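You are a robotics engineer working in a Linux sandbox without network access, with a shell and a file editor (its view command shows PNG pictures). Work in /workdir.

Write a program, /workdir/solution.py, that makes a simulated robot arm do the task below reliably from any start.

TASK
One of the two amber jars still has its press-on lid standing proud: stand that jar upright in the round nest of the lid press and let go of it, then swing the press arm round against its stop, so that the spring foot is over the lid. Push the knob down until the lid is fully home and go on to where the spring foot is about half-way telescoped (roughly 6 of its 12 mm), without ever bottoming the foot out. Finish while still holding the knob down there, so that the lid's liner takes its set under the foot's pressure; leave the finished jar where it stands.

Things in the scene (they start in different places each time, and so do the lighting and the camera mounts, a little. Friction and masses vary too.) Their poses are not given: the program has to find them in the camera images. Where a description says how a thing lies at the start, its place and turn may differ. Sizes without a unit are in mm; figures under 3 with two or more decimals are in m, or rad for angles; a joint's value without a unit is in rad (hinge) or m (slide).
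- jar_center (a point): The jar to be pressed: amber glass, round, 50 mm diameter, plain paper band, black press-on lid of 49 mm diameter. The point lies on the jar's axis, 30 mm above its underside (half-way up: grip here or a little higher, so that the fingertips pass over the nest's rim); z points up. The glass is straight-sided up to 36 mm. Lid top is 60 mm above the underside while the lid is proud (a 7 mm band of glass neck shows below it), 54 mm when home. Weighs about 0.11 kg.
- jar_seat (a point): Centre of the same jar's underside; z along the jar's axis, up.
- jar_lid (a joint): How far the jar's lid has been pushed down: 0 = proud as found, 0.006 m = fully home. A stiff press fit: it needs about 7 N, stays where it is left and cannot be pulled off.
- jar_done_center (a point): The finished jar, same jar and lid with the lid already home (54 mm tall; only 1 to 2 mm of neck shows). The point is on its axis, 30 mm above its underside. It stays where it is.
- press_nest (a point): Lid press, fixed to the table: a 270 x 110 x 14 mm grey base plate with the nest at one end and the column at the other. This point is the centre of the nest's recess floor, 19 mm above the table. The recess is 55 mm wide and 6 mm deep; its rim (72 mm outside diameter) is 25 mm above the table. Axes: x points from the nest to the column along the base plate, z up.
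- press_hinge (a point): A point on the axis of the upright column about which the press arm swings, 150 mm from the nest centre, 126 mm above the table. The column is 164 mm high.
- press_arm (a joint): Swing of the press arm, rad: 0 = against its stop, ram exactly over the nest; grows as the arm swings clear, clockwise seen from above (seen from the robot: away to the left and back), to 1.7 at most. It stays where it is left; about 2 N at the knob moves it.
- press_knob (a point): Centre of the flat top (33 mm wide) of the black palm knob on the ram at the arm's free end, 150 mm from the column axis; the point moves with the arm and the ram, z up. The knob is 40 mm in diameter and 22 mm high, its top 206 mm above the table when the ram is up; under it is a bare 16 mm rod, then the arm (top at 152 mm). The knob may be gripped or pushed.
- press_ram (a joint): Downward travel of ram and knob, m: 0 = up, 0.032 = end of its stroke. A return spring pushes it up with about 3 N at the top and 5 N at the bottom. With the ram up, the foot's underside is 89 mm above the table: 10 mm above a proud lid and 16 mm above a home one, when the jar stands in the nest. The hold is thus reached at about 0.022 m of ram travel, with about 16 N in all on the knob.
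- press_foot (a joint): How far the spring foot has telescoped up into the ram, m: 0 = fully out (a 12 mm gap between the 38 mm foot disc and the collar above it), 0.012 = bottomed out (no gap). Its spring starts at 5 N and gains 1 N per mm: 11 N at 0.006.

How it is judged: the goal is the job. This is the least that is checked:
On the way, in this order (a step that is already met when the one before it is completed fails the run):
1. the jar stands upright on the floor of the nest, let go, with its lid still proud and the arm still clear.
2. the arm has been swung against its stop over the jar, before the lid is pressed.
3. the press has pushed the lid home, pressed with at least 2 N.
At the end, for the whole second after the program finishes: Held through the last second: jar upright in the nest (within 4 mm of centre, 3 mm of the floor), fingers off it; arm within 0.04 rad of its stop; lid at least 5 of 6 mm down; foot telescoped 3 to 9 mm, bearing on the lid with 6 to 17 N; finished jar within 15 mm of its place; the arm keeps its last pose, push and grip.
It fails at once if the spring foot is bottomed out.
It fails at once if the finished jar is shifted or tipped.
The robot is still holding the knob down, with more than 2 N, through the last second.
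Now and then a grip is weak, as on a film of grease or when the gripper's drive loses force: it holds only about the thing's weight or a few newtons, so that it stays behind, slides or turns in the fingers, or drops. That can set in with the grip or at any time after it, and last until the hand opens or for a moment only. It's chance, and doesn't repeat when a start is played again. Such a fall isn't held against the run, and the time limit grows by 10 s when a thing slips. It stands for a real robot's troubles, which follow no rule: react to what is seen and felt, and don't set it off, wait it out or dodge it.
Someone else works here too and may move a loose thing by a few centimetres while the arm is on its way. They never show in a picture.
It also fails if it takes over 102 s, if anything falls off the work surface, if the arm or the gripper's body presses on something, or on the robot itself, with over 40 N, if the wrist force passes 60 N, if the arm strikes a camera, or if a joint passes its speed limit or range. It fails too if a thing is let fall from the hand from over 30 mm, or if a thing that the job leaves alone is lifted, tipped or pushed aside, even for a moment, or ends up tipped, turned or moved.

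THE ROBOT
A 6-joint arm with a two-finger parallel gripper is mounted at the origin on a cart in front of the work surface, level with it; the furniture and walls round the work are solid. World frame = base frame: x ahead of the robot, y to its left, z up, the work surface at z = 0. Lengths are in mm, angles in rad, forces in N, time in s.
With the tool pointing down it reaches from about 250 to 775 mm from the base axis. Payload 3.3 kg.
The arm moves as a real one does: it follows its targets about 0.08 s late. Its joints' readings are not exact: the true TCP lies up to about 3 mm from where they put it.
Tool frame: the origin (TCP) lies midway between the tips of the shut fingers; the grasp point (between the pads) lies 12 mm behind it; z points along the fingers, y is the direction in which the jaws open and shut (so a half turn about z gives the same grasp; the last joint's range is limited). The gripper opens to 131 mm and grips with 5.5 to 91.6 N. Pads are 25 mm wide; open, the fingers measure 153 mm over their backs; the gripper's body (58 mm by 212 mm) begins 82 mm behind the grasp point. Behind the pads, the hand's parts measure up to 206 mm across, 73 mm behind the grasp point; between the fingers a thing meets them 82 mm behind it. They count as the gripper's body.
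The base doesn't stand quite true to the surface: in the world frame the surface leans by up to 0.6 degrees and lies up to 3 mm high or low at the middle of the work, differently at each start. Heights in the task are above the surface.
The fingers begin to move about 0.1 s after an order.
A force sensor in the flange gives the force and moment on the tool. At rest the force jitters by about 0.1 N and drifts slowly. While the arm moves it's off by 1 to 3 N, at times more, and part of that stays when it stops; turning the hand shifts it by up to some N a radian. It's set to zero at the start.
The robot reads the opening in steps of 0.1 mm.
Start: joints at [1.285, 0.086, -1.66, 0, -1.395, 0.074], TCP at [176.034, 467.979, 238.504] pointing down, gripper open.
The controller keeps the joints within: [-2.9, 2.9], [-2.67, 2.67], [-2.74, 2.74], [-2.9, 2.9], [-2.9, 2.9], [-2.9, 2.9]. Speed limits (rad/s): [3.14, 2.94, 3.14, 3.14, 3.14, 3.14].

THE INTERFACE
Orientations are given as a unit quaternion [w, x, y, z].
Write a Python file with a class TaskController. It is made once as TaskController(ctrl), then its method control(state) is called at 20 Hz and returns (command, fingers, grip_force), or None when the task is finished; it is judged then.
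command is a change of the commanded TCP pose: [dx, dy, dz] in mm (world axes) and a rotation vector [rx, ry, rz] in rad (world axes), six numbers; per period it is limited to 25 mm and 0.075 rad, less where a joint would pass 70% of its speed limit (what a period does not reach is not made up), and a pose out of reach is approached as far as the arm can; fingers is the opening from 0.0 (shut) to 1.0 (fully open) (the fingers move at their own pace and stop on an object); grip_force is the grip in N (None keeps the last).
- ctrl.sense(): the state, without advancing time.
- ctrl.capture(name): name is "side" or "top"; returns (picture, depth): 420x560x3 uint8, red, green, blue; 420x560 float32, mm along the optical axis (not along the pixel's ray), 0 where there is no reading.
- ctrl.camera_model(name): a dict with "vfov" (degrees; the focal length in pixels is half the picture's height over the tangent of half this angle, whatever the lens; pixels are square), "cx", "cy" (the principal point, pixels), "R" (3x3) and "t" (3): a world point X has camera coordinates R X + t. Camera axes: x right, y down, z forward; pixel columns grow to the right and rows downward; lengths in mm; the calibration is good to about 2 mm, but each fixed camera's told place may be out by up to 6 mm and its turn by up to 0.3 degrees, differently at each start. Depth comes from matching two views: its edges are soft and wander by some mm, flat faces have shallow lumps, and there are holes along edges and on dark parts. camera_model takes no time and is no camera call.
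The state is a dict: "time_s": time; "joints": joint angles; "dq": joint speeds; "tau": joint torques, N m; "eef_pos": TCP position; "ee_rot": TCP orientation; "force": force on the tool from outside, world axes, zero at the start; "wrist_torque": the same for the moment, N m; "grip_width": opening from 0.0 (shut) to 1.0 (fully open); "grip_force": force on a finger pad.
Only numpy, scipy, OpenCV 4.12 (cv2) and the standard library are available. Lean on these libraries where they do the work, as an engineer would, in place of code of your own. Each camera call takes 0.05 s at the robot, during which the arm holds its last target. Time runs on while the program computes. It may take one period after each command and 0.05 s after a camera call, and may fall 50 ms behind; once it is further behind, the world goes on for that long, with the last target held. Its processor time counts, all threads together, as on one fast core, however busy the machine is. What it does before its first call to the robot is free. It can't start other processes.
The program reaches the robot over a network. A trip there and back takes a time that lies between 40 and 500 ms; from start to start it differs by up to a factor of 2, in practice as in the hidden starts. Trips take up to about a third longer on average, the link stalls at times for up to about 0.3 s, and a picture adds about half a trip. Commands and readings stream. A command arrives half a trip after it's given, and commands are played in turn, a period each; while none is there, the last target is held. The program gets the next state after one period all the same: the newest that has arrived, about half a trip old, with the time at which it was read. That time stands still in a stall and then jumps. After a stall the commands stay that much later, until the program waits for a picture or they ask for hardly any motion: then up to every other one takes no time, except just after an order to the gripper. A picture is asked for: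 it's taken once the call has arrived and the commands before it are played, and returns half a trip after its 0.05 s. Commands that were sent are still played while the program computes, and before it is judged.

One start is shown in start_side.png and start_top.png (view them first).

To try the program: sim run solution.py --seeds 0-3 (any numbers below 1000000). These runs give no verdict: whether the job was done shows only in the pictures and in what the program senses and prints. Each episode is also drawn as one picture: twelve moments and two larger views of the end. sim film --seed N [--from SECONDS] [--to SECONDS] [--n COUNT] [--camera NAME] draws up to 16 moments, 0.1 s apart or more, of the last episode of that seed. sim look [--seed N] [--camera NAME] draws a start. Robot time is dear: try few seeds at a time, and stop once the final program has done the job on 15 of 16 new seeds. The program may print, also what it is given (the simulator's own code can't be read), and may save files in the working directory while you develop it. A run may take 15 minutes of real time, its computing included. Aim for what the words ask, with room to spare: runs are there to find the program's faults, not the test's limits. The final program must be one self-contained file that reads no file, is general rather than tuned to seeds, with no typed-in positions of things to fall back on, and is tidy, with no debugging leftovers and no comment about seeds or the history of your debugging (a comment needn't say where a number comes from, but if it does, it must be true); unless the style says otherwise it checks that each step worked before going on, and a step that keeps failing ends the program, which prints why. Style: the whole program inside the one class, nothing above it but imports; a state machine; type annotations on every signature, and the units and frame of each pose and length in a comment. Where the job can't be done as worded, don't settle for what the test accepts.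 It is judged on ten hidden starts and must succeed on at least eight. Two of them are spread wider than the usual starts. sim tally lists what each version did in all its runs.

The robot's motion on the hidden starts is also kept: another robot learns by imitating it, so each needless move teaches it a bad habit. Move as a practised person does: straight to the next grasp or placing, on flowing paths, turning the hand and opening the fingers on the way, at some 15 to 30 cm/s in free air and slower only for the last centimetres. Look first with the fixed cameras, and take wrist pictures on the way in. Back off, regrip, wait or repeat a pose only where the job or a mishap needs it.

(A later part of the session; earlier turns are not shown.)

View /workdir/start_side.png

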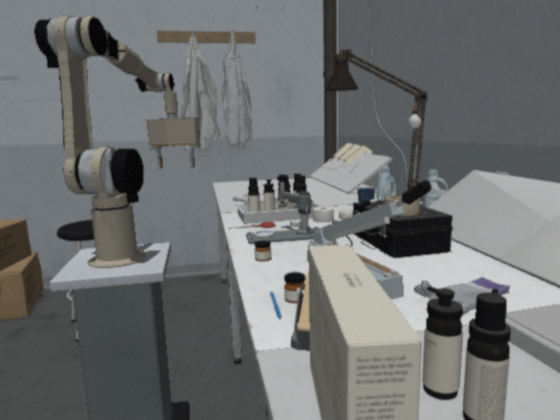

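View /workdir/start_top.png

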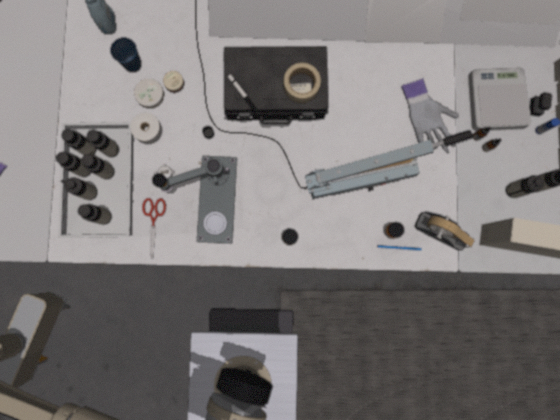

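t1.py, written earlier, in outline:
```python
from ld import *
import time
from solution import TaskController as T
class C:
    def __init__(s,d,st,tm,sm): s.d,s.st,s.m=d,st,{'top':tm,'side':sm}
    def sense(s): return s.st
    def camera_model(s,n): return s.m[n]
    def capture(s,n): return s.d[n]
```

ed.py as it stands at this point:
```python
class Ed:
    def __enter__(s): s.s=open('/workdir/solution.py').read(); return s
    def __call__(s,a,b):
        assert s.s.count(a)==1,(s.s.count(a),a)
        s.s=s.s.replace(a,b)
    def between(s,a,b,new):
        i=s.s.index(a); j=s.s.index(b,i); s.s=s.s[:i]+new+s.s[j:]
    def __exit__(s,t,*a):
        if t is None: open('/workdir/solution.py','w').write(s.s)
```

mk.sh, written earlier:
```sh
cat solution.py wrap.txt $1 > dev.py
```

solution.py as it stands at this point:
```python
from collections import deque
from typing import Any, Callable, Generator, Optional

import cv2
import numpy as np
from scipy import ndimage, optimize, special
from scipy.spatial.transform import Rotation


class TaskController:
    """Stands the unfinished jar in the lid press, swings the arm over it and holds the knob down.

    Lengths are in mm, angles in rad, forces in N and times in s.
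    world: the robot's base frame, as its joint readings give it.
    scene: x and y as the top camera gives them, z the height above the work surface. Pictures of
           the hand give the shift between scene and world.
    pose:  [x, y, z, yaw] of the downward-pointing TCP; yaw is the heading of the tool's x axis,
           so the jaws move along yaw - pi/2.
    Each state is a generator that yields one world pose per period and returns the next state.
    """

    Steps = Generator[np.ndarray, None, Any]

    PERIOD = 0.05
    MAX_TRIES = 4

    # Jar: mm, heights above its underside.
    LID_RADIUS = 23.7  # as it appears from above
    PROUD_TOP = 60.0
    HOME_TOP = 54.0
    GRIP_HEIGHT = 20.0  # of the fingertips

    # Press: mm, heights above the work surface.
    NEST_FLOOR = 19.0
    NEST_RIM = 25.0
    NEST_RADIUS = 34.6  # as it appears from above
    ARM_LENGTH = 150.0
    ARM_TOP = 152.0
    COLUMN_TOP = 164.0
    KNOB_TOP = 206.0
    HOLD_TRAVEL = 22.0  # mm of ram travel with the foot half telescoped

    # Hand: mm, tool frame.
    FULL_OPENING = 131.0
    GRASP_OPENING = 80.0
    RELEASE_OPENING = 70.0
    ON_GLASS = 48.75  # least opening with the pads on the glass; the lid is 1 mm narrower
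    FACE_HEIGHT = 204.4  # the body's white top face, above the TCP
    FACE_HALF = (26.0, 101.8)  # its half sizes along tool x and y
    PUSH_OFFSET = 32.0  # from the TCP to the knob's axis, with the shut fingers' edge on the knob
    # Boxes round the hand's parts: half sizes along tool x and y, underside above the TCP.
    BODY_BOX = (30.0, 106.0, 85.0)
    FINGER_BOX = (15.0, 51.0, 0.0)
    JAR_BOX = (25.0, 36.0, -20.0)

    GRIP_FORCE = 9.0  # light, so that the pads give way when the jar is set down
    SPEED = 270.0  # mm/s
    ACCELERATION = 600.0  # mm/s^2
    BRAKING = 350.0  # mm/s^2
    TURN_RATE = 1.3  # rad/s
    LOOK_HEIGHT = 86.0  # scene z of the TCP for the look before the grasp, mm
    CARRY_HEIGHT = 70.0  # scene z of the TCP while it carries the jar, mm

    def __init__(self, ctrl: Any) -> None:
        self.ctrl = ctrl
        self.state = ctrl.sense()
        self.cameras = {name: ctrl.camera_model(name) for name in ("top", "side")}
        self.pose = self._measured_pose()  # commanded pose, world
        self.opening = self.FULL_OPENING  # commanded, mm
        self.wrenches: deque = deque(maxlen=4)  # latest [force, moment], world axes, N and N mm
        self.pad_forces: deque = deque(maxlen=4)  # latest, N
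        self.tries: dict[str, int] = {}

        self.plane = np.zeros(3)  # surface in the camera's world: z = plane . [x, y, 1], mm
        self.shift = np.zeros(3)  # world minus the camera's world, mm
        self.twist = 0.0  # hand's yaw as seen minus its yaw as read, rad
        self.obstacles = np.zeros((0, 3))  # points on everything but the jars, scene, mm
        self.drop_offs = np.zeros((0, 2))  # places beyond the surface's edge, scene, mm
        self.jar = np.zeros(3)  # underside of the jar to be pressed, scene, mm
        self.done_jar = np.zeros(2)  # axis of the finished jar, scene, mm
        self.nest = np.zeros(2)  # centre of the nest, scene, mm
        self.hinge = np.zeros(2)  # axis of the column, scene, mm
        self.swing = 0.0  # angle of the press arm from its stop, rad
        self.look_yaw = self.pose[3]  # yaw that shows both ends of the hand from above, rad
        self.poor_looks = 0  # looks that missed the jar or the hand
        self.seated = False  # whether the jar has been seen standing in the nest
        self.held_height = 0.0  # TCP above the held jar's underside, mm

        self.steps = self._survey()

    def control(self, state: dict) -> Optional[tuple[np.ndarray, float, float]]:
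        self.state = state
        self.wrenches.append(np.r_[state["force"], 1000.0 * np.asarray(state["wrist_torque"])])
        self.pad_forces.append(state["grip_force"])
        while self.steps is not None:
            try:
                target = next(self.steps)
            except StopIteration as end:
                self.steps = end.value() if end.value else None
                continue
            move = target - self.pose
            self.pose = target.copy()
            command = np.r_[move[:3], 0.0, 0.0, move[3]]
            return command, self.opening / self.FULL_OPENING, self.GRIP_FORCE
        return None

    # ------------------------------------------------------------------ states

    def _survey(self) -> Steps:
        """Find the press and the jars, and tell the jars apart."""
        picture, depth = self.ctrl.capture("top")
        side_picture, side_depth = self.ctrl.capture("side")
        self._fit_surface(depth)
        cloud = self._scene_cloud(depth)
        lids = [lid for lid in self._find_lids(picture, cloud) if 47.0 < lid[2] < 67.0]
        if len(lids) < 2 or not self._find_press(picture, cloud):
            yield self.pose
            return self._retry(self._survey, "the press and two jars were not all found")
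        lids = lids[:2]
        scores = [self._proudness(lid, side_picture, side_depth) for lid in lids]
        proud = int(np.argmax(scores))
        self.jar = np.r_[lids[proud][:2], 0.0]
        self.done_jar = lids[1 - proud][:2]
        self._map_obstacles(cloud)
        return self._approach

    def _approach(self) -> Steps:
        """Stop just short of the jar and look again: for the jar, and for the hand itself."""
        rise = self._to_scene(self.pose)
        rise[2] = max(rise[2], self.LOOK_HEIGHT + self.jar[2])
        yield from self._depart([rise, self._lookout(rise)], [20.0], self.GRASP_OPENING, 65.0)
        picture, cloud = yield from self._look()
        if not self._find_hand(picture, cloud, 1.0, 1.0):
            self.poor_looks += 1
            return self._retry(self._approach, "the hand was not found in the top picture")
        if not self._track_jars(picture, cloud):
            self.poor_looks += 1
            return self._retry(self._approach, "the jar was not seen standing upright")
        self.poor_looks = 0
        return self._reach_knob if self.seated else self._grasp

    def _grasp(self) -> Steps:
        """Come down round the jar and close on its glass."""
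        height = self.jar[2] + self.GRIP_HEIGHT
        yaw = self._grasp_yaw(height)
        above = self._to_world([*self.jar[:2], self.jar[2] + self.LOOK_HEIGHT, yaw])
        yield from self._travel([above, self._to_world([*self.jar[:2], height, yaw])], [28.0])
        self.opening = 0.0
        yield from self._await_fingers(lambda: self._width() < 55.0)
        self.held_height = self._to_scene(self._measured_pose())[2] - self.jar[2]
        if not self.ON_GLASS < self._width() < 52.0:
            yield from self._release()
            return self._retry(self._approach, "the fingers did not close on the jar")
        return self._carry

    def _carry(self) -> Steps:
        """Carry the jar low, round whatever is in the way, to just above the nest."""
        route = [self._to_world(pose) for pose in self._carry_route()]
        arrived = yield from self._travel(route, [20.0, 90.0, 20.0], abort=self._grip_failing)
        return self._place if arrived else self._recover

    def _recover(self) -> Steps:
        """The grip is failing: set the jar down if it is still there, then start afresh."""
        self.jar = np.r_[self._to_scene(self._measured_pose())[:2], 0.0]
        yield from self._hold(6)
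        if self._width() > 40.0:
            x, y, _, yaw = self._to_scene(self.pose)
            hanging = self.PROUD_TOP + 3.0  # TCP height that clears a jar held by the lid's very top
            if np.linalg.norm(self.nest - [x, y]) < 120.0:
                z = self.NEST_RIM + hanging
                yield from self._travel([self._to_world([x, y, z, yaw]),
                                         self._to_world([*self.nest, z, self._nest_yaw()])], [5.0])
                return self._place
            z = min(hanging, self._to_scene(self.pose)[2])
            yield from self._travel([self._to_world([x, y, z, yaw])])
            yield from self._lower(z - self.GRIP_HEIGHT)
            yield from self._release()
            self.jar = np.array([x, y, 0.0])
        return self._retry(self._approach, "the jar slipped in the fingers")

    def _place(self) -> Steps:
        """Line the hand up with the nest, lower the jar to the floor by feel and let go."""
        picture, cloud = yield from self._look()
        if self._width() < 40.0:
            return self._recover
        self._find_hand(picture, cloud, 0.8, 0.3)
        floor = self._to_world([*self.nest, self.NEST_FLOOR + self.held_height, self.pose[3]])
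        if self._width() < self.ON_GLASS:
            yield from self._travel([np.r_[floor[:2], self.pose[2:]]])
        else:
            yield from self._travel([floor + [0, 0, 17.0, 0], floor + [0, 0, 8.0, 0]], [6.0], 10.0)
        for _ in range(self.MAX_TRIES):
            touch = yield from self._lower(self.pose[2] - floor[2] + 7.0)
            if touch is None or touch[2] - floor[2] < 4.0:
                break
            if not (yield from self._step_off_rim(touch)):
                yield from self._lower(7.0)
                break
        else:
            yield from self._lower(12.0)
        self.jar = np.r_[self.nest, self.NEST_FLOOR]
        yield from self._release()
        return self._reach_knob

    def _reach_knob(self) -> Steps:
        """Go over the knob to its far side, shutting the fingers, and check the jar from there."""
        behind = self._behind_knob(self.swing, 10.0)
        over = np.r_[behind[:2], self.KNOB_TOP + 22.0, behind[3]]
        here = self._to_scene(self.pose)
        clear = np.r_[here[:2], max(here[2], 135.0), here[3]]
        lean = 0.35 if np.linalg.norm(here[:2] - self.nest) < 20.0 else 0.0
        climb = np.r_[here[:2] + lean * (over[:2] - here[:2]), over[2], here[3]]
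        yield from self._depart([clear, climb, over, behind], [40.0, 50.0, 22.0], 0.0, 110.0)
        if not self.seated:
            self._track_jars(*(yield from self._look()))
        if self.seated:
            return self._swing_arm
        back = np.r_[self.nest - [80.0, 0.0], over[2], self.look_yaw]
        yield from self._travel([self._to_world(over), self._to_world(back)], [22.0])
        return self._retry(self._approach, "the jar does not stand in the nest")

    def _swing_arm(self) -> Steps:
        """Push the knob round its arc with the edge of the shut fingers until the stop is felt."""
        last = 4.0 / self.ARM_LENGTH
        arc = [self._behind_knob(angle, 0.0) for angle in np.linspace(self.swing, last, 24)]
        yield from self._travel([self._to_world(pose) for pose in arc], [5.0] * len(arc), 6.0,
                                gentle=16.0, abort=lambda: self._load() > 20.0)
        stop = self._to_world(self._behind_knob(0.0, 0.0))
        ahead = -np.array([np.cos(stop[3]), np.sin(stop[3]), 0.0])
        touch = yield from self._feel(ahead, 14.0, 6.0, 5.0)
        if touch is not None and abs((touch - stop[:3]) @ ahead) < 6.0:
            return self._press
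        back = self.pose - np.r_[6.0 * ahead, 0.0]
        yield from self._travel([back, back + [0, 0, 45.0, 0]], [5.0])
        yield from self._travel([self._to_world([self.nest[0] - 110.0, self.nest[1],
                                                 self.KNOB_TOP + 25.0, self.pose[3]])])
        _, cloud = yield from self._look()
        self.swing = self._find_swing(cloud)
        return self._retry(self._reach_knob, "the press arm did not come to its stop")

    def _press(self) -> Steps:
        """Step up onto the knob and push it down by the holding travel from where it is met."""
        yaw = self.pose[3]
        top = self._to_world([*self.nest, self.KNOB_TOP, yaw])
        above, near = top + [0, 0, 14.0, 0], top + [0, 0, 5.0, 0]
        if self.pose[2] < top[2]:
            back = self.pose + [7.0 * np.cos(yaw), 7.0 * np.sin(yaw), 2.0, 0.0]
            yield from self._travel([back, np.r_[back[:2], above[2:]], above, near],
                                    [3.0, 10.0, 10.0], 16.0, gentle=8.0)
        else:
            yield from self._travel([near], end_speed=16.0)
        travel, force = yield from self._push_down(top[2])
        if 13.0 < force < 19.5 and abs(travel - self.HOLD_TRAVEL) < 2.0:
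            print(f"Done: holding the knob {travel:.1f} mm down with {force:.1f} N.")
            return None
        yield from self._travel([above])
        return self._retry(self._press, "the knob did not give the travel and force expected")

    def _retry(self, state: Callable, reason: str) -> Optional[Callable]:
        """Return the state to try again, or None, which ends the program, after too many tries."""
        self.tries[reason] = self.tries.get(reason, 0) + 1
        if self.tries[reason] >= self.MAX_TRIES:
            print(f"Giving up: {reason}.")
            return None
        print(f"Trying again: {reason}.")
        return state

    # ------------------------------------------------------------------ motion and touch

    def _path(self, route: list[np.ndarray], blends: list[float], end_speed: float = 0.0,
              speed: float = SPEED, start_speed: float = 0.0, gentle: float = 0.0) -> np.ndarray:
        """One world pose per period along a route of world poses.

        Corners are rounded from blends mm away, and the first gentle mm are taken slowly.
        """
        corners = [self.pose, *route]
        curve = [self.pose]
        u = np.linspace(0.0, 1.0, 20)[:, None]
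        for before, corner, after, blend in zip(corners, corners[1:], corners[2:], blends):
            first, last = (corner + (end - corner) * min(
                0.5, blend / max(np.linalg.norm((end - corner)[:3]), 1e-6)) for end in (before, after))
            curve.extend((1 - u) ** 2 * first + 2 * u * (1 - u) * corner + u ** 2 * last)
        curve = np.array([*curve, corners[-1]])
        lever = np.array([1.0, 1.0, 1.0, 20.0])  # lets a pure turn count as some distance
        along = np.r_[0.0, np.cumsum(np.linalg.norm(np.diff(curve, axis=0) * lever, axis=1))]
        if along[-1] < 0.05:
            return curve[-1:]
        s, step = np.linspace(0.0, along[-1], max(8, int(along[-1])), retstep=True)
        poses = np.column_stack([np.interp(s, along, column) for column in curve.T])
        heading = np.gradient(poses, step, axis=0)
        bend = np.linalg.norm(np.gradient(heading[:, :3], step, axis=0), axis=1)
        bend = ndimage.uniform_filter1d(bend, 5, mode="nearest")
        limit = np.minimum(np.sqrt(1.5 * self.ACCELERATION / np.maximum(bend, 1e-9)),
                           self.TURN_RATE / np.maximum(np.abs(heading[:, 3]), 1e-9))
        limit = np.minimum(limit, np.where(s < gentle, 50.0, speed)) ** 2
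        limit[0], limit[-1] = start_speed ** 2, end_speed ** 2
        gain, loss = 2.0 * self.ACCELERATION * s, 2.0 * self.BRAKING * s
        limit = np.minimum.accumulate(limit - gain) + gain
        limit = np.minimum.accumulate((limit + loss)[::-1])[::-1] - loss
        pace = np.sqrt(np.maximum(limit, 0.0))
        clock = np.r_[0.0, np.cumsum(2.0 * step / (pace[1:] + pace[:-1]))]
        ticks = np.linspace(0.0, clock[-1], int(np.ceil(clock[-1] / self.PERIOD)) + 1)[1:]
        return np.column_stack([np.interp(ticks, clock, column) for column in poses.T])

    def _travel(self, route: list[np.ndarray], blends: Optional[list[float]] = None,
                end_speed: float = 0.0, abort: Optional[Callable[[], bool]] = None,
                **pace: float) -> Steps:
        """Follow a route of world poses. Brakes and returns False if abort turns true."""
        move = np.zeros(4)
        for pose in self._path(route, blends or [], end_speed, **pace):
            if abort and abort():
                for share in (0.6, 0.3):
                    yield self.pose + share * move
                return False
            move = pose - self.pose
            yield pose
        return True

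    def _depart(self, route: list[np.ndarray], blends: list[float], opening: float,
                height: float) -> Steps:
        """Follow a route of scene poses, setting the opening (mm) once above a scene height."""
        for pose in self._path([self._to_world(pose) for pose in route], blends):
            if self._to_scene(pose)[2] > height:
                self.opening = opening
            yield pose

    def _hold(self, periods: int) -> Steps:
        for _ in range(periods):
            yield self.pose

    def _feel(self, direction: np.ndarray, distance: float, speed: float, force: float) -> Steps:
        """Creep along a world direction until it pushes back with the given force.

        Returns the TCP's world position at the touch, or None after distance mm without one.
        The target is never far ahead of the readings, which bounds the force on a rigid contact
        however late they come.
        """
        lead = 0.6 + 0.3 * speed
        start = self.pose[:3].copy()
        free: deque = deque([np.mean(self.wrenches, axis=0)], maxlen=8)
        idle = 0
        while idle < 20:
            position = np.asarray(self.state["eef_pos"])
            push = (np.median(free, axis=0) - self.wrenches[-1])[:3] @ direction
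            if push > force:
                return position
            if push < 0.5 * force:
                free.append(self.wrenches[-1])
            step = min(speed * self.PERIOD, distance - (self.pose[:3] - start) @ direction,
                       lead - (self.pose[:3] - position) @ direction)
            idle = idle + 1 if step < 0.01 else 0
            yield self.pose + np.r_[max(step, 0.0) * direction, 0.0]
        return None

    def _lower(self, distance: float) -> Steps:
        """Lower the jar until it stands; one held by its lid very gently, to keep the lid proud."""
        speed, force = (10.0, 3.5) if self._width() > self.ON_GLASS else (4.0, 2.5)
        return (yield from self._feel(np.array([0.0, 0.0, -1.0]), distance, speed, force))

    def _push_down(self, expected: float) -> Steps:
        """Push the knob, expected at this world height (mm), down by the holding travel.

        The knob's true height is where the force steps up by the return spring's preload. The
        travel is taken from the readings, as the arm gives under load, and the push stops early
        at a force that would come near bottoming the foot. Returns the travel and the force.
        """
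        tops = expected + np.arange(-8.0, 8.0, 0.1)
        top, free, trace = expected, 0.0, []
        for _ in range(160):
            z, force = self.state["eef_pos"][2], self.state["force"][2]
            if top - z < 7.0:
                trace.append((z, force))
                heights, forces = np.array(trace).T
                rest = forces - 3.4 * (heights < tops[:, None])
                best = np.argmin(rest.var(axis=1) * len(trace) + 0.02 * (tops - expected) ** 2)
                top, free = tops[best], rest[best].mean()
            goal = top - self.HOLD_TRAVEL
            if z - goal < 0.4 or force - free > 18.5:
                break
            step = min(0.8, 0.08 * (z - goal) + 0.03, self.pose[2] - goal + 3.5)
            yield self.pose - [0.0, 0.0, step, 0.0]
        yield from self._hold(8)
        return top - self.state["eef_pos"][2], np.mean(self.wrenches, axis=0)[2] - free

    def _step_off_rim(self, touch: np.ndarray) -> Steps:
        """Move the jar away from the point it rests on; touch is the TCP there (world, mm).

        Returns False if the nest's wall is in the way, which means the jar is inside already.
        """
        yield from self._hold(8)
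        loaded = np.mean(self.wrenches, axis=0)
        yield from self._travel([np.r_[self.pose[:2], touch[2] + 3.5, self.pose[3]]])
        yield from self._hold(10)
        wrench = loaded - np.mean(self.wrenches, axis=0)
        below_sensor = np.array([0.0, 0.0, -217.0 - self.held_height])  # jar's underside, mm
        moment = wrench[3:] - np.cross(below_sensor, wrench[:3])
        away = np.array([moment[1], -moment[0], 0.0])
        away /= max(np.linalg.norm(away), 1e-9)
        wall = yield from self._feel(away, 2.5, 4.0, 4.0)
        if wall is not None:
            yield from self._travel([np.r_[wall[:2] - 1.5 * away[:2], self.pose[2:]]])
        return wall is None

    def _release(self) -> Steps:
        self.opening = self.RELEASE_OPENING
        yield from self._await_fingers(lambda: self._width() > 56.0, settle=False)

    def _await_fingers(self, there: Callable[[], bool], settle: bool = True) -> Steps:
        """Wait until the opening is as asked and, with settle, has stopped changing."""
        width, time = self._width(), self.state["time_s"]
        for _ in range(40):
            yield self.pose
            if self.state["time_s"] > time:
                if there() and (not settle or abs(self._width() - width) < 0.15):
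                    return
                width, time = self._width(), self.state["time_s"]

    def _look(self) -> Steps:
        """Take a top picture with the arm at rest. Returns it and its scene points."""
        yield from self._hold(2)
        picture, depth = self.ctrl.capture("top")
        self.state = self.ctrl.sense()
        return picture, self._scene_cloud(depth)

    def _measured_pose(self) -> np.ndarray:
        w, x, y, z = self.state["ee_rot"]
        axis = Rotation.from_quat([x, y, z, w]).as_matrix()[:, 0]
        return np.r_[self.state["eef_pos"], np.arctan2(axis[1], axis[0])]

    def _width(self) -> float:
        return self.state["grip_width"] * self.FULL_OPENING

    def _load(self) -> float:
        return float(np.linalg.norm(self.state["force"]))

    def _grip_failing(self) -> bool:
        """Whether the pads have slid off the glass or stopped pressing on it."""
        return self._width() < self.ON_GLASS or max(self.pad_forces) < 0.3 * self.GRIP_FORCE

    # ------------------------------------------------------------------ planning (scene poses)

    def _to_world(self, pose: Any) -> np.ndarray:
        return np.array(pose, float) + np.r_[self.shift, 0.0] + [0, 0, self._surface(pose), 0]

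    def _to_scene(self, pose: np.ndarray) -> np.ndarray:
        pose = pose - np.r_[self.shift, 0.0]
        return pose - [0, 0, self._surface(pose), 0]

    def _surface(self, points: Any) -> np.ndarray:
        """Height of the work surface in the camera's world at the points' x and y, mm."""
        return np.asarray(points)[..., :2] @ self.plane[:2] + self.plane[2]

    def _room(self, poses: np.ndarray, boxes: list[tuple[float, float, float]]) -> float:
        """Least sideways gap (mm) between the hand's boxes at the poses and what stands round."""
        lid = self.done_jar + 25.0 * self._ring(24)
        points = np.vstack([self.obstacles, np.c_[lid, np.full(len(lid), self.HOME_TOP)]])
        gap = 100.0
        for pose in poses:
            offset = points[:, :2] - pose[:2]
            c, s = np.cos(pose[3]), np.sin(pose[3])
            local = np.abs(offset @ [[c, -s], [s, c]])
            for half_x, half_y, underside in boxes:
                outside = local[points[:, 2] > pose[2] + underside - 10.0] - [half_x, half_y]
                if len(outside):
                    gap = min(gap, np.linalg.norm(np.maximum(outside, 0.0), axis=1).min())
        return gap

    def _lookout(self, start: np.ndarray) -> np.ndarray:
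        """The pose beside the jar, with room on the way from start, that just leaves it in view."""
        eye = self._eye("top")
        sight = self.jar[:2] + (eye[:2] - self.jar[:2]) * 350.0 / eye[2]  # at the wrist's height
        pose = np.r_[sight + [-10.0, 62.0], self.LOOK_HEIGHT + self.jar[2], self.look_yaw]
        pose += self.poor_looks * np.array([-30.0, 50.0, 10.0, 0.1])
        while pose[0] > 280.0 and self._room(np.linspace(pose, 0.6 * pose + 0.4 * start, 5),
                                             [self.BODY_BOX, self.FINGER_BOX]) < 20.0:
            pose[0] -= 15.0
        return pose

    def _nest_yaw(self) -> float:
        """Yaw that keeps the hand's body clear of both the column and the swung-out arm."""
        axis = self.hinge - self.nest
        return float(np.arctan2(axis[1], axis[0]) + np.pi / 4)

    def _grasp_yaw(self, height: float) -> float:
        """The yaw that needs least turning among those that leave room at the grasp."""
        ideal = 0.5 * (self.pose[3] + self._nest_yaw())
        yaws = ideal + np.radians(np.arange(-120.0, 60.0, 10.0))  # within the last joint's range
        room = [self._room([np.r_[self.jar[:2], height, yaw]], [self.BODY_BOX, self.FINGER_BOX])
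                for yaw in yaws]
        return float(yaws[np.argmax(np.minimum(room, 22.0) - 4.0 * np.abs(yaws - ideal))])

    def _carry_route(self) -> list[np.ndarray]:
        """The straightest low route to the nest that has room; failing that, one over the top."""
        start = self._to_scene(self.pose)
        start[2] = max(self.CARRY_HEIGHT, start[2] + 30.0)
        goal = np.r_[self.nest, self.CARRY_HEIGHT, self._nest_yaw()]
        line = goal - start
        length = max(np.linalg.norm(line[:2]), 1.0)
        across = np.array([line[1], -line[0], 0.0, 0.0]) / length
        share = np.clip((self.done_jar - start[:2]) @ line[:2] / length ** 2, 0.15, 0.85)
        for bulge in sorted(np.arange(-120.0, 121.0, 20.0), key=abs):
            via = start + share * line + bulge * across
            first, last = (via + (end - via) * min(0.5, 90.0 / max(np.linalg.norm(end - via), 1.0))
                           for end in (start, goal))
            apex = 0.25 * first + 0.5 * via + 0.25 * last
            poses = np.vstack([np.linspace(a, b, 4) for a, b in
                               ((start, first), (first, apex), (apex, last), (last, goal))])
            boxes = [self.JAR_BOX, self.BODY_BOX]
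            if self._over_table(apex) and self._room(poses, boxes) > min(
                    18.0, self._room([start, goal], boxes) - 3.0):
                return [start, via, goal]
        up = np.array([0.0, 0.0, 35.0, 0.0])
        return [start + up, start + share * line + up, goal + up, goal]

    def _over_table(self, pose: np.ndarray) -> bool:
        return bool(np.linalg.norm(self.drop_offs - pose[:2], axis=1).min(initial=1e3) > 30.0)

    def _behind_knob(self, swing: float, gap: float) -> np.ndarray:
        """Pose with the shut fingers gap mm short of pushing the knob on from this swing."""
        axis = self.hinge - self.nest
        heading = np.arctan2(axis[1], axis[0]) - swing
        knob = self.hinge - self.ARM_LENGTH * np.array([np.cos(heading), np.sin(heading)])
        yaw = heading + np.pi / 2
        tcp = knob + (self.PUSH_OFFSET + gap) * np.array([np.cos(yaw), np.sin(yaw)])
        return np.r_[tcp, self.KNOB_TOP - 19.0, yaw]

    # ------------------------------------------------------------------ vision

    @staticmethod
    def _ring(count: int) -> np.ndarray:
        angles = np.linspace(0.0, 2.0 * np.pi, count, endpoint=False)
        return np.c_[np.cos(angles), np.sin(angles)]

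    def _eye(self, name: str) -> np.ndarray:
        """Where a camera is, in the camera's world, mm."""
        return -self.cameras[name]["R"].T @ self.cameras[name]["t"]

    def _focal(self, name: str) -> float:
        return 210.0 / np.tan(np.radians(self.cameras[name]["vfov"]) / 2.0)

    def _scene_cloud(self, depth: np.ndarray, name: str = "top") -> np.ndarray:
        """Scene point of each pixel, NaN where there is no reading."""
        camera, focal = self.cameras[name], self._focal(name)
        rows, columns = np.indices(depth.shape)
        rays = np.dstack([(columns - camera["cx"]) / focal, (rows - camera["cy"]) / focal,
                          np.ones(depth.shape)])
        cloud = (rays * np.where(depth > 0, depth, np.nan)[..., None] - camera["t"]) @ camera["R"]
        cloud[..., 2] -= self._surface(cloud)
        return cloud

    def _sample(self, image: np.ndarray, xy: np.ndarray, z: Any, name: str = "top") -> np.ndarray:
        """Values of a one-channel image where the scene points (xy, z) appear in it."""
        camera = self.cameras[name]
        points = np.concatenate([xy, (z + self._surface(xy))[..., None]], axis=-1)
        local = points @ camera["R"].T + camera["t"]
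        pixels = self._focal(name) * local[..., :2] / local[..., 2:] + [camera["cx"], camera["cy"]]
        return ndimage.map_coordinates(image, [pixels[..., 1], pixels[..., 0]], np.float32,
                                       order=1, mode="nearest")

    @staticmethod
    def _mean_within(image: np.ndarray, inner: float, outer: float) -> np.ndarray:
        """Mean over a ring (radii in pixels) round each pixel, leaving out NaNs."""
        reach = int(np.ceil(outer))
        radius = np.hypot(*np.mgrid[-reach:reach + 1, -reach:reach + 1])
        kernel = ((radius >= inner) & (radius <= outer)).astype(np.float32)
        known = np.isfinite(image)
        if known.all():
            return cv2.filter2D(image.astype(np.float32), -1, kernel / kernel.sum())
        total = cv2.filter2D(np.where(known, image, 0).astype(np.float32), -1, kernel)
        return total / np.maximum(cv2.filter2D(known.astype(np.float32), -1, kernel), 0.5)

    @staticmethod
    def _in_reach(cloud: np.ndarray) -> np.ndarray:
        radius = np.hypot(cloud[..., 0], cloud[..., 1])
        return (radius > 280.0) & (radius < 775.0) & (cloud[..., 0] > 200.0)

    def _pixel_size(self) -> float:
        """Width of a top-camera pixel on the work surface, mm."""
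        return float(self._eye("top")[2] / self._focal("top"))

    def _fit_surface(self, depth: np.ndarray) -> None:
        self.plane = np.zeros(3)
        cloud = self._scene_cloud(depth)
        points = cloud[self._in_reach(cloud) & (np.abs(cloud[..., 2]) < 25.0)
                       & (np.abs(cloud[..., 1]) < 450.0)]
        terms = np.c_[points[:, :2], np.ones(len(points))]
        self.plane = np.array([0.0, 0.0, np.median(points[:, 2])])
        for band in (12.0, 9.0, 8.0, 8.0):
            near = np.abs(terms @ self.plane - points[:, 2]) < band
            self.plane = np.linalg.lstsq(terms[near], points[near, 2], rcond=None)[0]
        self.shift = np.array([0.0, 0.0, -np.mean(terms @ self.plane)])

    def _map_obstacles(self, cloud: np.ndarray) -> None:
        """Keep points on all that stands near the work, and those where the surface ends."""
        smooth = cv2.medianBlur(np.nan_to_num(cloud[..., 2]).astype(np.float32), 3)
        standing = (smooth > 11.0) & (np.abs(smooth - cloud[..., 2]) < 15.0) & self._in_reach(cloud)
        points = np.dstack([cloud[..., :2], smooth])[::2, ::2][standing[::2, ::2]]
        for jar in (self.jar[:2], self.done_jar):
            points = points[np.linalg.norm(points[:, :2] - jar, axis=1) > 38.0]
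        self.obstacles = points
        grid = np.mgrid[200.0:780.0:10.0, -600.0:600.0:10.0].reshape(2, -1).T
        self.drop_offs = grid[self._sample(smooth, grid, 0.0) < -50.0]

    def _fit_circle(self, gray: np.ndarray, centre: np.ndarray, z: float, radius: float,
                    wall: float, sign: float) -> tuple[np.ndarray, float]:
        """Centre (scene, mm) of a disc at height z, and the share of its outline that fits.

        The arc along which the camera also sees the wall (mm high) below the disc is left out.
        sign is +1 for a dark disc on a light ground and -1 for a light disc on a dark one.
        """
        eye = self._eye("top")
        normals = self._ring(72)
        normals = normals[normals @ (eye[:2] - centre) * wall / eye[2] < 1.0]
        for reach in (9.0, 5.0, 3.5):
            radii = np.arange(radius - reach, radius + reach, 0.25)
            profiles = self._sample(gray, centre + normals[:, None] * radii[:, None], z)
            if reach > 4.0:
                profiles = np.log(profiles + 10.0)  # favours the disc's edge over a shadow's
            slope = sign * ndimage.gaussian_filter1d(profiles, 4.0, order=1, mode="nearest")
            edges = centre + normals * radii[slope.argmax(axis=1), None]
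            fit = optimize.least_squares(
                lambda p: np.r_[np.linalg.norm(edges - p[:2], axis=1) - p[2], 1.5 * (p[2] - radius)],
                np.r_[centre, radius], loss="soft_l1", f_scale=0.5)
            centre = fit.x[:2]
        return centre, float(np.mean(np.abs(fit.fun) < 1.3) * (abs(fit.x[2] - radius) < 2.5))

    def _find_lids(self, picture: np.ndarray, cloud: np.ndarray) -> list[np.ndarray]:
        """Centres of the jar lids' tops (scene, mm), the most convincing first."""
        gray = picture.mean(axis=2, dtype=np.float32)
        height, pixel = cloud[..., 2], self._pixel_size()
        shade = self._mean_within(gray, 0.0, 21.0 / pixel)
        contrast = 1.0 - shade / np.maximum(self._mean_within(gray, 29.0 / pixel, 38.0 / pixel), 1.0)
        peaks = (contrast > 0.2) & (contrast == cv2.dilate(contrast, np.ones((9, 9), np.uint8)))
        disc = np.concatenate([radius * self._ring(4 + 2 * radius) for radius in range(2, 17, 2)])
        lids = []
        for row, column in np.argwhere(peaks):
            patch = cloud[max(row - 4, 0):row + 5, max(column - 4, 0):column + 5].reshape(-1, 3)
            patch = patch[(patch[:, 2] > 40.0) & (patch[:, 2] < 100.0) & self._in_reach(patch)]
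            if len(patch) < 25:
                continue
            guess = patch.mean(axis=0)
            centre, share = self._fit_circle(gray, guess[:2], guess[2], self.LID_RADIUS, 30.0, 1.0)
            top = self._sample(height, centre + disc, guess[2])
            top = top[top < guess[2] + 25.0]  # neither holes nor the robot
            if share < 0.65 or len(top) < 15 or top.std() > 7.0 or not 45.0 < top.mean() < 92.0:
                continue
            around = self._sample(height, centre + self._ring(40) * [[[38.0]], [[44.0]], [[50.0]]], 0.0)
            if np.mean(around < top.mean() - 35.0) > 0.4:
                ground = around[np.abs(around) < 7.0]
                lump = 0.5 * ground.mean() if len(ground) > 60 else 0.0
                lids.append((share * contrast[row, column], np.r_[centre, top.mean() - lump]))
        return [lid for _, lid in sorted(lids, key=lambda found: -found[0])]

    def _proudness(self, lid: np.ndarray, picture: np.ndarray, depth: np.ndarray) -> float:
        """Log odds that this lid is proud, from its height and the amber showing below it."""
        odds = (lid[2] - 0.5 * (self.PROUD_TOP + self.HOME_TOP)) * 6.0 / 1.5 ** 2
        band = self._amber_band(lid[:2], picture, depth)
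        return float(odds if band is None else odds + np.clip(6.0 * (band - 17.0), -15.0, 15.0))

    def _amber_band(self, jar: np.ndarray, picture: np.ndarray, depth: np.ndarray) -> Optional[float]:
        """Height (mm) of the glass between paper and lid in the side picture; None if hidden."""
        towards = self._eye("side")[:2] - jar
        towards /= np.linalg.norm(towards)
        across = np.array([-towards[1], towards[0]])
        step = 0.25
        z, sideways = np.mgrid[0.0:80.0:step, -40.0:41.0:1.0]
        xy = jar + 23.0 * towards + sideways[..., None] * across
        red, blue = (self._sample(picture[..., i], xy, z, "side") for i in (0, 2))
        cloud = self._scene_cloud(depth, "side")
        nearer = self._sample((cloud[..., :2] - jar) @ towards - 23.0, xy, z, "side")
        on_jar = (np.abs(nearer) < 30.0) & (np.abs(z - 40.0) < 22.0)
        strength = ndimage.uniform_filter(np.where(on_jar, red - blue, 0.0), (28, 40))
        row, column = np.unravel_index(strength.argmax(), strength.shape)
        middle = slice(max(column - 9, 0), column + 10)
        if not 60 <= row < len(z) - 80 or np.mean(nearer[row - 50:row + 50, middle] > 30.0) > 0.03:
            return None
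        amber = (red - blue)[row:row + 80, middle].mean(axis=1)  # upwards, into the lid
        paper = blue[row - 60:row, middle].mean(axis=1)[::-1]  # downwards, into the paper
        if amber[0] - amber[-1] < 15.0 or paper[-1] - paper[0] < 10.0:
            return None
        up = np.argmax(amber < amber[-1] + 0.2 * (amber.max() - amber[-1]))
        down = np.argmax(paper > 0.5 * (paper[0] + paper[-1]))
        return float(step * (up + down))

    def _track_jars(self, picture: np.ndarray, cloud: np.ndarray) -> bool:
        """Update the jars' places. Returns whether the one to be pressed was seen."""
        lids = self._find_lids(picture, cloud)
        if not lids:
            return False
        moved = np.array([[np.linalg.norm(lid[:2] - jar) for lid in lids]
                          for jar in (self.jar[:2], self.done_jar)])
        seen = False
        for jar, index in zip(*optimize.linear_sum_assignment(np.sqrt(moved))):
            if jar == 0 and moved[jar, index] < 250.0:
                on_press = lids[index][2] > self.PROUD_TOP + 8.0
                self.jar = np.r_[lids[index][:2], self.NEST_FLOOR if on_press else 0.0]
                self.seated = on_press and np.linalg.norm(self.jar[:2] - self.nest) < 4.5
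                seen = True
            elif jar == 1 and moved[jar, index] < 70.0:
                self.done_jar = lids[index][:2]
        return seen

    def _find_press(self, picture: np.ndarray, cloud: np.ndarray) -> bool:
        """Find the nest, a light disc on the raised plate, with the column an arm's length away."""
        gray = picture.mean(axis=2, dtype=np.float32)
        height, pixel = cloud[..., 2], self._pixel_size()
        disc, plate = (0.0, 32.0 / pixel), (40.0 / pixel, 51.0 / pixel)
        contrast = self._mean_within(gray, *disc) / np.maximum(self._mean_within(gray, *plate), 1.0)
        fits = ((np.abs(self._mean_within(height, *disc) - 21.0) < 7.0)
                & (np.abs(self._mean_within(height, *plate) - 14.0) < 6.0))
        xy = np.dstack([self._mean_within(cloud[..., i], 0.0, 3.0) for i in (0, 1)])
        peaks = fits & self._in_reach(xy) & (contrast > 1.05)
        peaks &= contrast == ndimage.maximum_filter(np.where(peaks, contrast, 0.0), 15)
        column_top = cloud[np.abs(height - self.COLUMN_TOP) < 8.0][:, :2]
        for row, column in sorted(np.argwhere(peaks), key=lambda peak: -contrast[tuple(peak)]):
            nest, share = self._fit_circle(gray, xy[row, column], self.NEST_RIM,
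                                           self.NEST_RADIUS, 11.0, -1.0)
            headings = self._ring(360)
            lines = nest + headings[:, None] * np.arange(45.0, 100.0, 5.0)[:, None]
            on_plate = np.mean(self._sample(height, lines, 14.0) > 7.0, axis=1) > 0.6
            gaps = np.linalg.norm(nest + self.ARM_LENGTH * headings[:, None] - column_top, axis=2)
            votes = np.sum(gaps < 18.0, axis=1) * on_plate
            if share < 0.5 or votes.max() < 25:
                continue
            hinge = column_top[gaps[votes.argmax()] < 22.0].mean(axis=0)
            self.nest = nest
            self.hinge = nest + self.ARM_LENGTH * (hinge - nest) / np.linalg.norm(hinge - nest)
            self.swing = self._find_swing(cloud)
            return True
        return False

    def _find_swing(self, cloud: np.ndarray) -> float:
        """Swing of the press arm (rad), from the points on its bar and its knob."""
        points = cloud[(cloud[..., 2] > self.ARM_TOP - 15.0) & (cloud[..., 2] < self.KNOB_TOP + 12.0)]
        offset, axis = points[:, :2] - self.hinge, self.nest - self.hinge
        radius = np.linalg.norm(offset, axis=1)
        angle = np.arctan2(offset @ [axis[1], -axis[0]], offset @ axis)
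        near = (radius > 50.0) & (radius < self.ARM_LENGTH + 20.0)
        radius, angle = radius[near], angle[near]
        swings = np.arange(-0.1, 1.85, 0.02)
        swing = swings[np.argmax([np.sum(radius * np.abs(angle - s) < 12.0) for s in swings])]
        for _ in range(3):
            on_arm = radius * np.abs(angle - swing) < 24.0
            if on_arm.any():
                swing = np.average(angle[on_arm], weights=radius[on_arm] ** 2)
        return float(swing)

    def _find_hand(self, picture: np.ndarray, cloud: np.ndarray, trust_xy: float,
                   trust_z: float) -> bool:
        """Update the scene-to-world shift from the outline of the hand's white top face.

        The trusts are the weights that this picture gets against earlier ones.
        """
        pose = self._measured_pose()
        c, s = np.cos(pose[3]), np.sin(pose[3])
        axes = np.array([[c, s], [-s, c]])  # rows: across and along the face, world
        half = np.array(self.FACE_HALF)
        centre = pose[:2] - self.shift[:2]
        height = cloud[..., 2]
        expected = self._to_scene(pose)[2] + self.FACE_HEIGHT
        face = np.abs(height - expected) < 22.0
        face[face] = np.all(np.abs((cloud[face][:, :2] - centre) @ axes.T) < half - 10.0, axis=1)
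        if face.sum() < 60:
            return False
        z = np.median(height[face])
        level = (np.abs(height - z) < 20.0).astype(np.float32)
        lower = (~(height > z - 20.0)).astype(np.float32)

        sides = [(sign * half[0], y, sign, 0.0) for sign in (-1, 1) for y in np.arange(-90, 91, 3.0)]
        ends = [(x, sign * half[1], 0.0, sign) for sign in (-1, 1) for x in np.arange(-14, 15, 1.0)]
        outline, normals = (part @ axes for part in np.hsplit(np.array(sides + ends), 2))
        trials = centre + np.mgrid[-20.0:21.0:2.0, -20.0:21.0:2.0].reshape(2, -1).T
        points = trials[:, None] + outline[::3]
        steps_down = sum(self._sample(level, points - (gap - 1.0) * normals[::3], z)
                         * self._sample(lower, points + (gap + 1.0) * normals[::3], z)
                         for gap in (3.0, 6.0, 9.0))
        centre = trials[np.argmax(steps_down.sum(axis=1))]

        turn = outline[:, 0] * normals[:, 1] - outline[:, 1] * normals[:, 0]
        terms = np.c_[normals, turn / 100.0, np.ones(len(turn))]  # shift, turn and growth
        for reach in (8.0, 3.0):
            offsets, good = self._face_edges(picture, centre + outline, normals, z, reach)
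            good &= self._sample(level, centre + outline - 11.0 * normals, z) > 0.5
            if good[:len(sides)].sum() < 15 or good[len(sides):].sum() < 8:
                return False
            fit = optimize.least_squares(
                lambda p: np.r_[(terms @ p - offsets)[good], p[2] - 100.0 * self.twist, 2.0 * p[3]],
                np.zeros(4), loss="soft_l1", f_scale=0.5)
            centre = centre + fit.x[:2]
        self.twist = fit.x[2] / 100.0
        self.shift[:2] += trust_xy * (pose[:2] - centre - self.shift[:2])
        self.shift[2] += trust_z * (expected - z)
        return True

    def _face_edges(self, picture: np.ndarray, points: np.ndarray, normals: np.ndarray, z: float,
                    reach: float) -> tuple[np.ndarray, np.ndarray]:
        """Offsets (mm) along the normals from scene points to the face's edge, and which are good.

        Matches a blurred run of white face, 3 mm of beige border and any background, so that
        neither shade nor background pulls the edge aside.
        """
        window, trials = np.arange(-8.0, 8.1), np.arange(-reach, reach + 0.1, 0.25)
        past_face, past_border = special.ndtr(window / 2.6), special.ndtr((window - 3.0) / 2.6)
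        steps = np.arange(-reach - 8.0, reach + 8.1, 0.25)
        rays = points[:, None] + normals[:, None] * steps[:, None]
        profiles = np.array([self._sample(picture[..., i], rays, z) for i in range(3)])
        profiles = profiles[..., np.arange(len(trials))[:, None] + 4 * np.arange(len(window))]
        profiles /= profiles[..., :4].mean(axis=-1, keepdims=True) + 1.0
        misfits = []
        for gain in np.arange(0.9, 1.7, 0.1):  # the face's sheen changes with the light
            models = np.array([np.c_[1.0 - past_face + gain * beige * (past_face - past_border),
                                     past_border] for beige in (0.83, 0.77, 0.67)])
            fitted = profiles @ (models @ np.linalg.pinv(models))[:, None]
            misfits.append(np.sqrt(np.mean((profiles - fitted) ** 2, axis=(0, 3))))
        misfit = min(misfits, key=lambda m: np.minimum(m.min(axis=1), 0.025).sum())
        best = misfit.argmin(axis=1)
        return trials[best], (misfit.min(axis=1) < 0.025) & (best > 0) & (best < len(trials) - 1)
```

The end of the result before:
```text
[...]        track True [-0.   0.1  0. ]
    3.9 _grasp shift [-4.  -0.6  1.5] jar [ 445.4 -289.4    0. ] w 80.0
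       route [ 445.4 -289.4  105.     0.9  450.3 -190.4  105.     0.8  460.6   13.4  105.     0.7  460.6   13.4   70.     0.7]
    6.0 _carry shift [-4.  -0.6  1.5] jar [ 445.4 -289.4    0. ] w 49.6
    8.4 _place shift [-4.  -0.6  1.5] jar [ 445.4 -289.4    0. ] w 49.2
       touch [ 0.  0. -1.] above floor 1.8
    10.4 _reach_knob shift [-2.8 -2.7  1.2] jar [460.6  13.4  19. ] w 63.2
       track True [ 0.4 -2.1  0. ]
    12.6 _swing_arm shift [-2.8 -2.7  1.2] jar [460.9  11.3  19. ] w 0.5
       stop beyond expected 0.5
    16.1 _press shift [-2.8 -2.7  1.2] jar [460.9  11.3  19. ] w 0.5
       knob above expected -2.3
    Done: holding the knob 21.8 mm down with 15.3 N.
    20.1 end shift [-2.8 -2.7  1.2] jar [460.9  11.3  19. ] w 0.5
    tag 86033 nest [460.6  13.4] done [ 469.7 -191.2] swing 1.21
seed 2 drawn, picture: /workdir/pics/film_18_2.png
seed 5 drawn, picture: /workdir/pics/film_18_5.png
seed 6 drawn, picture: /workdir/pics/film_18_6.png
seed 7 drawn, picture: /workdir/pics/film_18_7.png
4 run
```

```bash
cd /workdir; cat > t9.py <<'E'
from t1 import *
import sys
R=[]
for f in sorted(glob.glob('data/r_*.pkl')):
    d=pickle.load(open(f,'rb')); sh=d['shots']
    if len(sh)<5: continue
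    c=C({'top':sh[0][1],'side':sh[1][1]},sh[0][2],d['cams']['top'],d['cams']['side']); t=T(c)
    try: next(t.steps)
    except StopIteration: pass
    fe=t._face_edges; last={}
    def spy(pic,p,n,z,r):
        o,g=fe(pic,p,n,z,r); last.update(o=o,g=g); return o,g
    t._face_edges=spy; S=[];txt=''
    for s in sh[2:4]:
        t.state=s[2]; ok=t._find_hand(s[1][0],t._scene_cloud(s[1][1]),1.,1.); S.append(t.shift[:2].copy()); o,g=last['o'],last['g']
        txt+=' | '+' '.join(['%4.1f(%d)'%(np.median(o[k][g[k]]),g[k].sum()) if g[k].any() else '-' for k in(slice(0,61),slice(61,122),slice(122,151),slice(151,180))])+' tw %.1f'%(t.twist*57.3)
    L=[l for l in t._find_lids(sh[4][1][0],t._scene_cloud(sh[4][1][1])) if l[2]>68]
    if not L: continue
    st=[l for l in d['log'] if l[0]=='_place' and l[3]==0][-1]; y=st[2][3]
    ax=np.array([[np.sin(y),-np.cos(y)],[np.cos(y),np.sin(y)]])
    true=st[1]['eef_pos'][:2]-L[0][:2]; e=np.r_[ax@(S[0]-true),ax@(S[1]-true)]; R.append(e)
    print(f[7:12],e,txt)
print(np.mean(R,0),np.std(R,0))
E
OMP_NUM_THREADS=1 python3 t9.py
```

```text
51938 [ 0.2 -0.3  0.5  1.4]  |  1.0(25) -1.8(7)  0.2(29)  1.5(29) tw 0.4 | -1.0(33) -0.2(22) -1.2(29) - tw 0.8
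57466 [ 2.  -0.4  4.3  0.9]  | -1.2(31) -0.5(19) -0.8(29) -1.0(12) tw -0.1 | -0.8(33) -0.2(20)  0.5(25) - tw 0.5
60763 [ 0.4 -0.2  0.6  0.9]  | -1.5(34)  1.5(19)  0.2(29)  0.2(19) tw 0.8 | -0.4(34)  0.5(21)  0.0(25) - tw 0.5
61329 [0.8 1.  1.9 0.4]  | -0.4(36) -0.8(28)  1.8(27)  0.5(29) tw 1.0 | -0.5(39)  0.1(20)  0.0(29) - tw 0.5
62559 [ 0.3 -1.2  1.9 -0. ]  |  0.5(41)  1.0(13)  0.8(29)  1.0(22) tw 0.7 | -1.2(41)  0.2(20) -0.5(27) - tw 0.9
63545 [-3.3 -2.7 -3.7 -2.4]  |  1.0(32) -1.2(3)  0.8(29)  0.5(29) tw 1.0 | -0.1(40)  1.2(20) -0.5(29) - tw 1.2
86033 [-0.5 -0.8  2.5 -1.3]  |  0.8(29)  1.5(20)  1.2(29)  1.2(29) tw 0.5 | -1.5(29) -0.1(20) -1.2(29) - tw 0.9
90654 [-0.1 -1.   1.2 -1.1]  | -0.4(24) -0.5(23)  1.5(28)  1.2(29) tw 0.9 | -0.2(35)  0.8(22) -0.2(29) - tw 1.0
[-0.  -0.7  1.2 -0.1] [1.4 1.  2.1 1.2]
```

```bash
cd /workdir; python3 - <<'E'
from ed import Ed
with Ed() as r:
    r("FACE_HEIGHT = 204.4","FACE_HEIGHT = 202.3")
    r("(picture, cloud, 1.0, 1.0)","(picture, cloud)")
    r("""cloud: np.ndarray, trust_xy: float,
                   trust_z: float) -> bool:""","cloud: np.ndarray) -> bool:")
    r('''top face.

        The trusts are the weights that this picture gets against earlier ones.
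        """''','top face."""')
    r("self.shift[:2] += trust_xy * (pose[:2] - centre - self.shift[:2])\n        self.shift[2] += trust_z * (expected - z)","self.shift = np.r_[pose[:2] - centre, self.shift[2] + expected - z]")
    r("        self.twist = fit.x[2] / 100.0\n","")
    r("p[2] - 100.0 * self.twist, 2.0 * p[3]]","0.5 * p[2], 2.0 * p[3]]")
    r("        self.twist = 0.0  # hand's yaw as seen minus its yaw as read, rad\n","")
    r.between("    def _carry(self)","    def _reach_knob",'''    def _carry(self) -> Steps:
        """Carry the jar low, round whatever is in the way, and down to just above the nest's rim."""
        end = [*self.nest, self.NEST_RIM + self.held_height + 3.0, self._nest_yaw()]
        route = [self._to_world(pose) for pose in (*self._carry_route(), end)]
        arrived = yield from self._travel(route, [20.0, 90.0, 20.0], 10.0, self._grip_failing)
        return self._place if arrived else self._recover

    def _recover(self) -> Steps:
        """The grip is failing: set the jar down if it is still there, then start afresh."""
        slipped_at = self._to_scene(self._measured_pose())[:2]
        yield from self._hold(6)
        x, y, z, yaw = self._to_scene(self.pose)
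        over_press = np.linalg.norm(self.nest - [x, y]) < 120.0
        hanging = self.PROUD_TOP + 3.0  # TCP height that clears a jar held by the lid's very top
        if self._width() < 40.0:
            self.jar = np.r_[slipped_at, self.NEST_FLOOR if over_press else 0.0]
        elif over_press:
            if np.linalg.norm(self.nest - [x, y]) > 1.0:
                z = self.NEST_RIM + hanging
                yield from self._travel([self._to_world([x, y, z, yaw]),
                                         self._to_world([*self.nest, z, self._nest_yaw()])], [5.0])
            return self._place
        else:
            z = min(z, hanging)
            yield from self._travel([self._to_world([x, y, z, yaw])])
            yield from self._lower(z - self.GRIP_HEIGHT)
            yield from self._release()
            self.jar = np.array([x, y, 0.0])
        return self._retry(self._approach, "the jar slipped in the fingers")

    def _place(self) -> Steps:
        """Lower the jar to the nest's floor by feel, stepping off the rim if it lands there."""
        floor = self._to_world([*self.nest, self.NEST_FLOOR + self.held_height, 0.0])[2]
        for tries_left in reversed(range(self.MAX_TRIES)):
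            touch = yield from self._lower(self.pose[2] - floor + 7.0)
            if self._width() < 40.0:
                return self._recover
            if touch is None or touch[2] - floor < 4.0 or not tries_left or self._grip_failing():
                break
            if not (yield from self._step_off_rim(touch)):
                yield from self._lower(8.0)
                break
        self.jar = np.r_[self.nest, self.NEST_FLOOR]
        yield from self._release()
        return self._reach_knob

''')
    r("""    # Boxes round the hand's parts: half sizes along tool x and y, underside above the TCP.
    BODY_BOX = (30.0, 106.0, 85.0)
    FINGER_BOX = (15.0, 51.0, 0.0)
    JAR_BOX = (25.0, 36.0, -20.0)
""","""    # Rounded boxes: half sizes along tool x and y, rounding added to them, underside above the TCP.
    BODY_BOX = (20.0, 96.0, 10.0, 85.0)
    OPEN_FINGERS_BOX = (15.0, 51.0, 0.0, 0.0)
    HOLDING_FINGERS_BOX = (15.0, 36.0, 0.0, 0.0)
    JAR_BOX = (0.0, 0.0, 25.0, -20.0)
""")
    r.s=r.s.replace("self.FINGER_BOX","self.OPEN_FINGERS_BOX")
    r("list[tuple[float, float, float]]","list[tuple[float, ...]]")
    r("for half_x, half_y, underside in","for half_x, half_y, rounding, underside in")
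    r("axis=1).min())\n        return gap","axis=1).min() - rounding)\n        return gap")
    r("boxes = [self.JAR_BOX, self.BODY_BOX]","boxes = [self.JAR_BOX, self.HOLDING_FINGERS_BOX, self.BODY_BOX]")
    r("return [start + up, start + share * line + up, goal + up, goal]","return [start + up, start + share * line + up, goal + up]")
    r("((start, first), (first, apex), (apex, last), (last, goal))])","((start, first), (first, apex), (apex, last), (last, goal))])")
    r("np.linspace(a, b, 4) for","np.linspace(a, b, 5) for")
E
sed -i 's/t._find_hand(s\[1\]\[0\],t._scene_cloud(s\[1\]\[1\]),1.,1.)/t._find_hand(s[1][0],t._scene_cloud(s[1][1]))/' t9.py
cat > f_rim.txt <<'E'
    def _carry(s):
        if not s.tries:
            a=s.cameras['top']['t'][0]*1000; e=4.8*np.array([np.cos(a),np.sin(a)]); s.shift[:2]+=e; print('   INJECT',e); s.e=e
        return (yield from super()._carry())
    def _reach_knob(s):
        s.shift[:2]-=s.e; s.e=0
        return (yield from super()._reach_knob())
E
sh mk.sh f_rim.txt; sim run dev.py --seeds 8-10
```

```text
seed 8: ran (20.45 s, 0.38 s of it while the program computed)
  peaks (forces smoothed over 0.04 s; joint_speed as a share of its limit): {'wrist_N': 17.33, 'joint_speed': 0.47}; upsets: ['jar was moved 16 mm at 3.3 s']
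  printed:
       lookout rel [-41.4  83.8  86. ]
    0.0 _approach shift [ 0.   0.  -6.7] jar [ 492.1 -156.7    0. ] w 131.0
       track True [10.  10.3  0. ]
    3.6 _grasp shift [-1.3  1.4 -6.7] jar [ 502.  -146.4    0. ] w 80.0
       INJECT [ 4.1 -2.5]
       route [ 498.  -143.9   70.     1.6  492.6 -107.9   70.     1.5  462.5   95.9   70.     0.9]
    5.9 _carry shift [ 2.7 -1.1 -6.7] jar [ 502.  -146.4    0. ] w 49.3
    7.8 _place shift [ 2.7 -1.1 -6.7] jar [ 502.  -146.4    0. ] w 49.3
       touch [ 0.  0. -1.] above floor 1.1
    9.3 _reach_knob shift [-1.3  1.4 -6.7] jar [462.5  95.9  19. ] w 57.3
       track True [ 1.9 -0.4  0. ]
    11.6 _swing_arm shift [-1.3  1.4 -6.7] jar [464.4  95.5  19. ] w 0.5
       stop beyond expected 1.1
    15.4 _press shift [-1.3  1.4 -6.7] jar [464.4  95.5  19. ] w 0.5
       knob above expected -0.8
    Done: holding the knob 22.6 mm down with 16.1 N.
    19.0 end shift [-1.3  1.4 -6.7] jar [464.4  95.5  19. ] w 0.5
    tag 65075 nest [462.5  95.9] done [ 427.1 -319.2] swing 1.44
seed 9: ran (21.87 s, 0.33 s of it while the program computed)
  peaks (forces smoothed over 0.04 s; joint_speed as a share of its limit): {'wrist_N': 19.39, 'joint_speed': 0.52}; upsets: ['jar was moved 22 mm at 3.9 s']
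  printed:
       lookout rel [-45.4 129.1  86. ]
    0.0 _approach shift [ 0.   0.  -1.2] jar [ 514.6 -369.9    0. ] w 131.0
       track True [-19.  -11.3   0. ]
    4.2 _grasp shift [-8.9 -1.1 -3. ] jar [ 495.6 -381.2    0. ] w 80.0
       INJECT [-3.3 -3.5]
       route [ 498.8 -377.6   70.     1.1  534.1 -152.4   70.     0.9  433.6  -61.2   70.     0.9]
    6.6 _carry shift [-12.1  -4.6  -3. ] jar [ 495.6 -381.2    0. ] w 49.2
    8.8 _place shift [-12.1  -4.6  -3. ] jar [ 495.6 -381.2    0. ] w 49.2
       touch [ 0.  0. -1.] above floor -0.3
    10.7 _reach_knob shift [-8.9 -1.1 -3. ] jar [433.6 -61.2  19. ] w 61.9
       track True [-1.9 -1.4  0. ]
    13.0 _swing_arm shift [-8.9 -1.1 -3. ] jar [431.7 -62.6  19. ] w 0.5
       stop beyond expected 1.4
    16.7 _press shift [-8.9 -1.1 -3. ] jar [431.7 -62.6  19. ] w 0.5
       knob above expected -0.0
    Done: holding the knob 22.0 mm down with 16.2 N.
    20.4 end shift [-8.9 -1.1 -3. ] jar [431.7 -62.6  19. ] w 0.5
    tag 56708 nest [433.6 -61.2] done [ 431.1 -173.4] swing 1.39
seed 10: ran (24.31 s, 0.38 s of it while the program computed)
  peaks (forces smoothed over 0.04 s; joint_speed as a share of its limit): {'wrist_N': 17.52, 'joint_speed': 0.45}
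  printed:
       lookout rel [-24.1  86.2  86. ]
    0.0 _approach shift [ 0.   0.  -2.7] jar [ 433.6 -186.4    0. ] w 131.0
       track True [ 0.1 -0.2  0. ]
    3.7 _grasp shift [-2.4 -3.9 -1.6] jar [ 433.7 -186.5    0. ] w 80.0
       INJECT [-4.4 -1.9]
       route [ 438.1 -184.6   70.     0.9  445.7 -145.6   70.     0.9  488.9   75.6   70.     0.6]
    6.0 _carry shift [-6.8 -5.8 -1.6] jar [ 433.7 -186.5    0. ] w 49.7
    8.0 _place shift [-6.8 -5.8 -1.6] jar [ 433.7 -186.5    0. ] w 49.2
       touch [ 0.  0. -1.] above floor 4.1
       feel none _place
       touch [ 0.  0. -1.] above floor 2.5
    13.2 _reach_knob shift [-2.4 -3.9 -1.6] jar [488.9  75.6  19. ] w 63.2
       track True [-1.5 -1.3  0. ]
    15.5 _swing_arm shift [-2.4 -3.9 -1.6] jar [487.3  74.3  19. ] w 0.5
       stop beyond expected 1.3
    19.1 _press shift [-2.4 -3.9 -1.6] jar [487.3  74.3  19. ] w 0.5
       knob above expected -0.4
    Done: holding the knob 22.0 mm down with 16.1 N.
    22.8 end shift [-2.4 -3.9 -1.6] jar [487.3  74.3  19. ] w 0.5
    tag 74257 nest [488.9  75.6] done [ 497.2 -333. ] swing 1.29
seed 8 drawn, picture: /workdir/pics/film_21_8.png
seed 9 drawn, picture: /workdir/pics/film_21_9.png
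seed 10 drawn, picture: /workdir/pics/film_21_10.png
3 run
```

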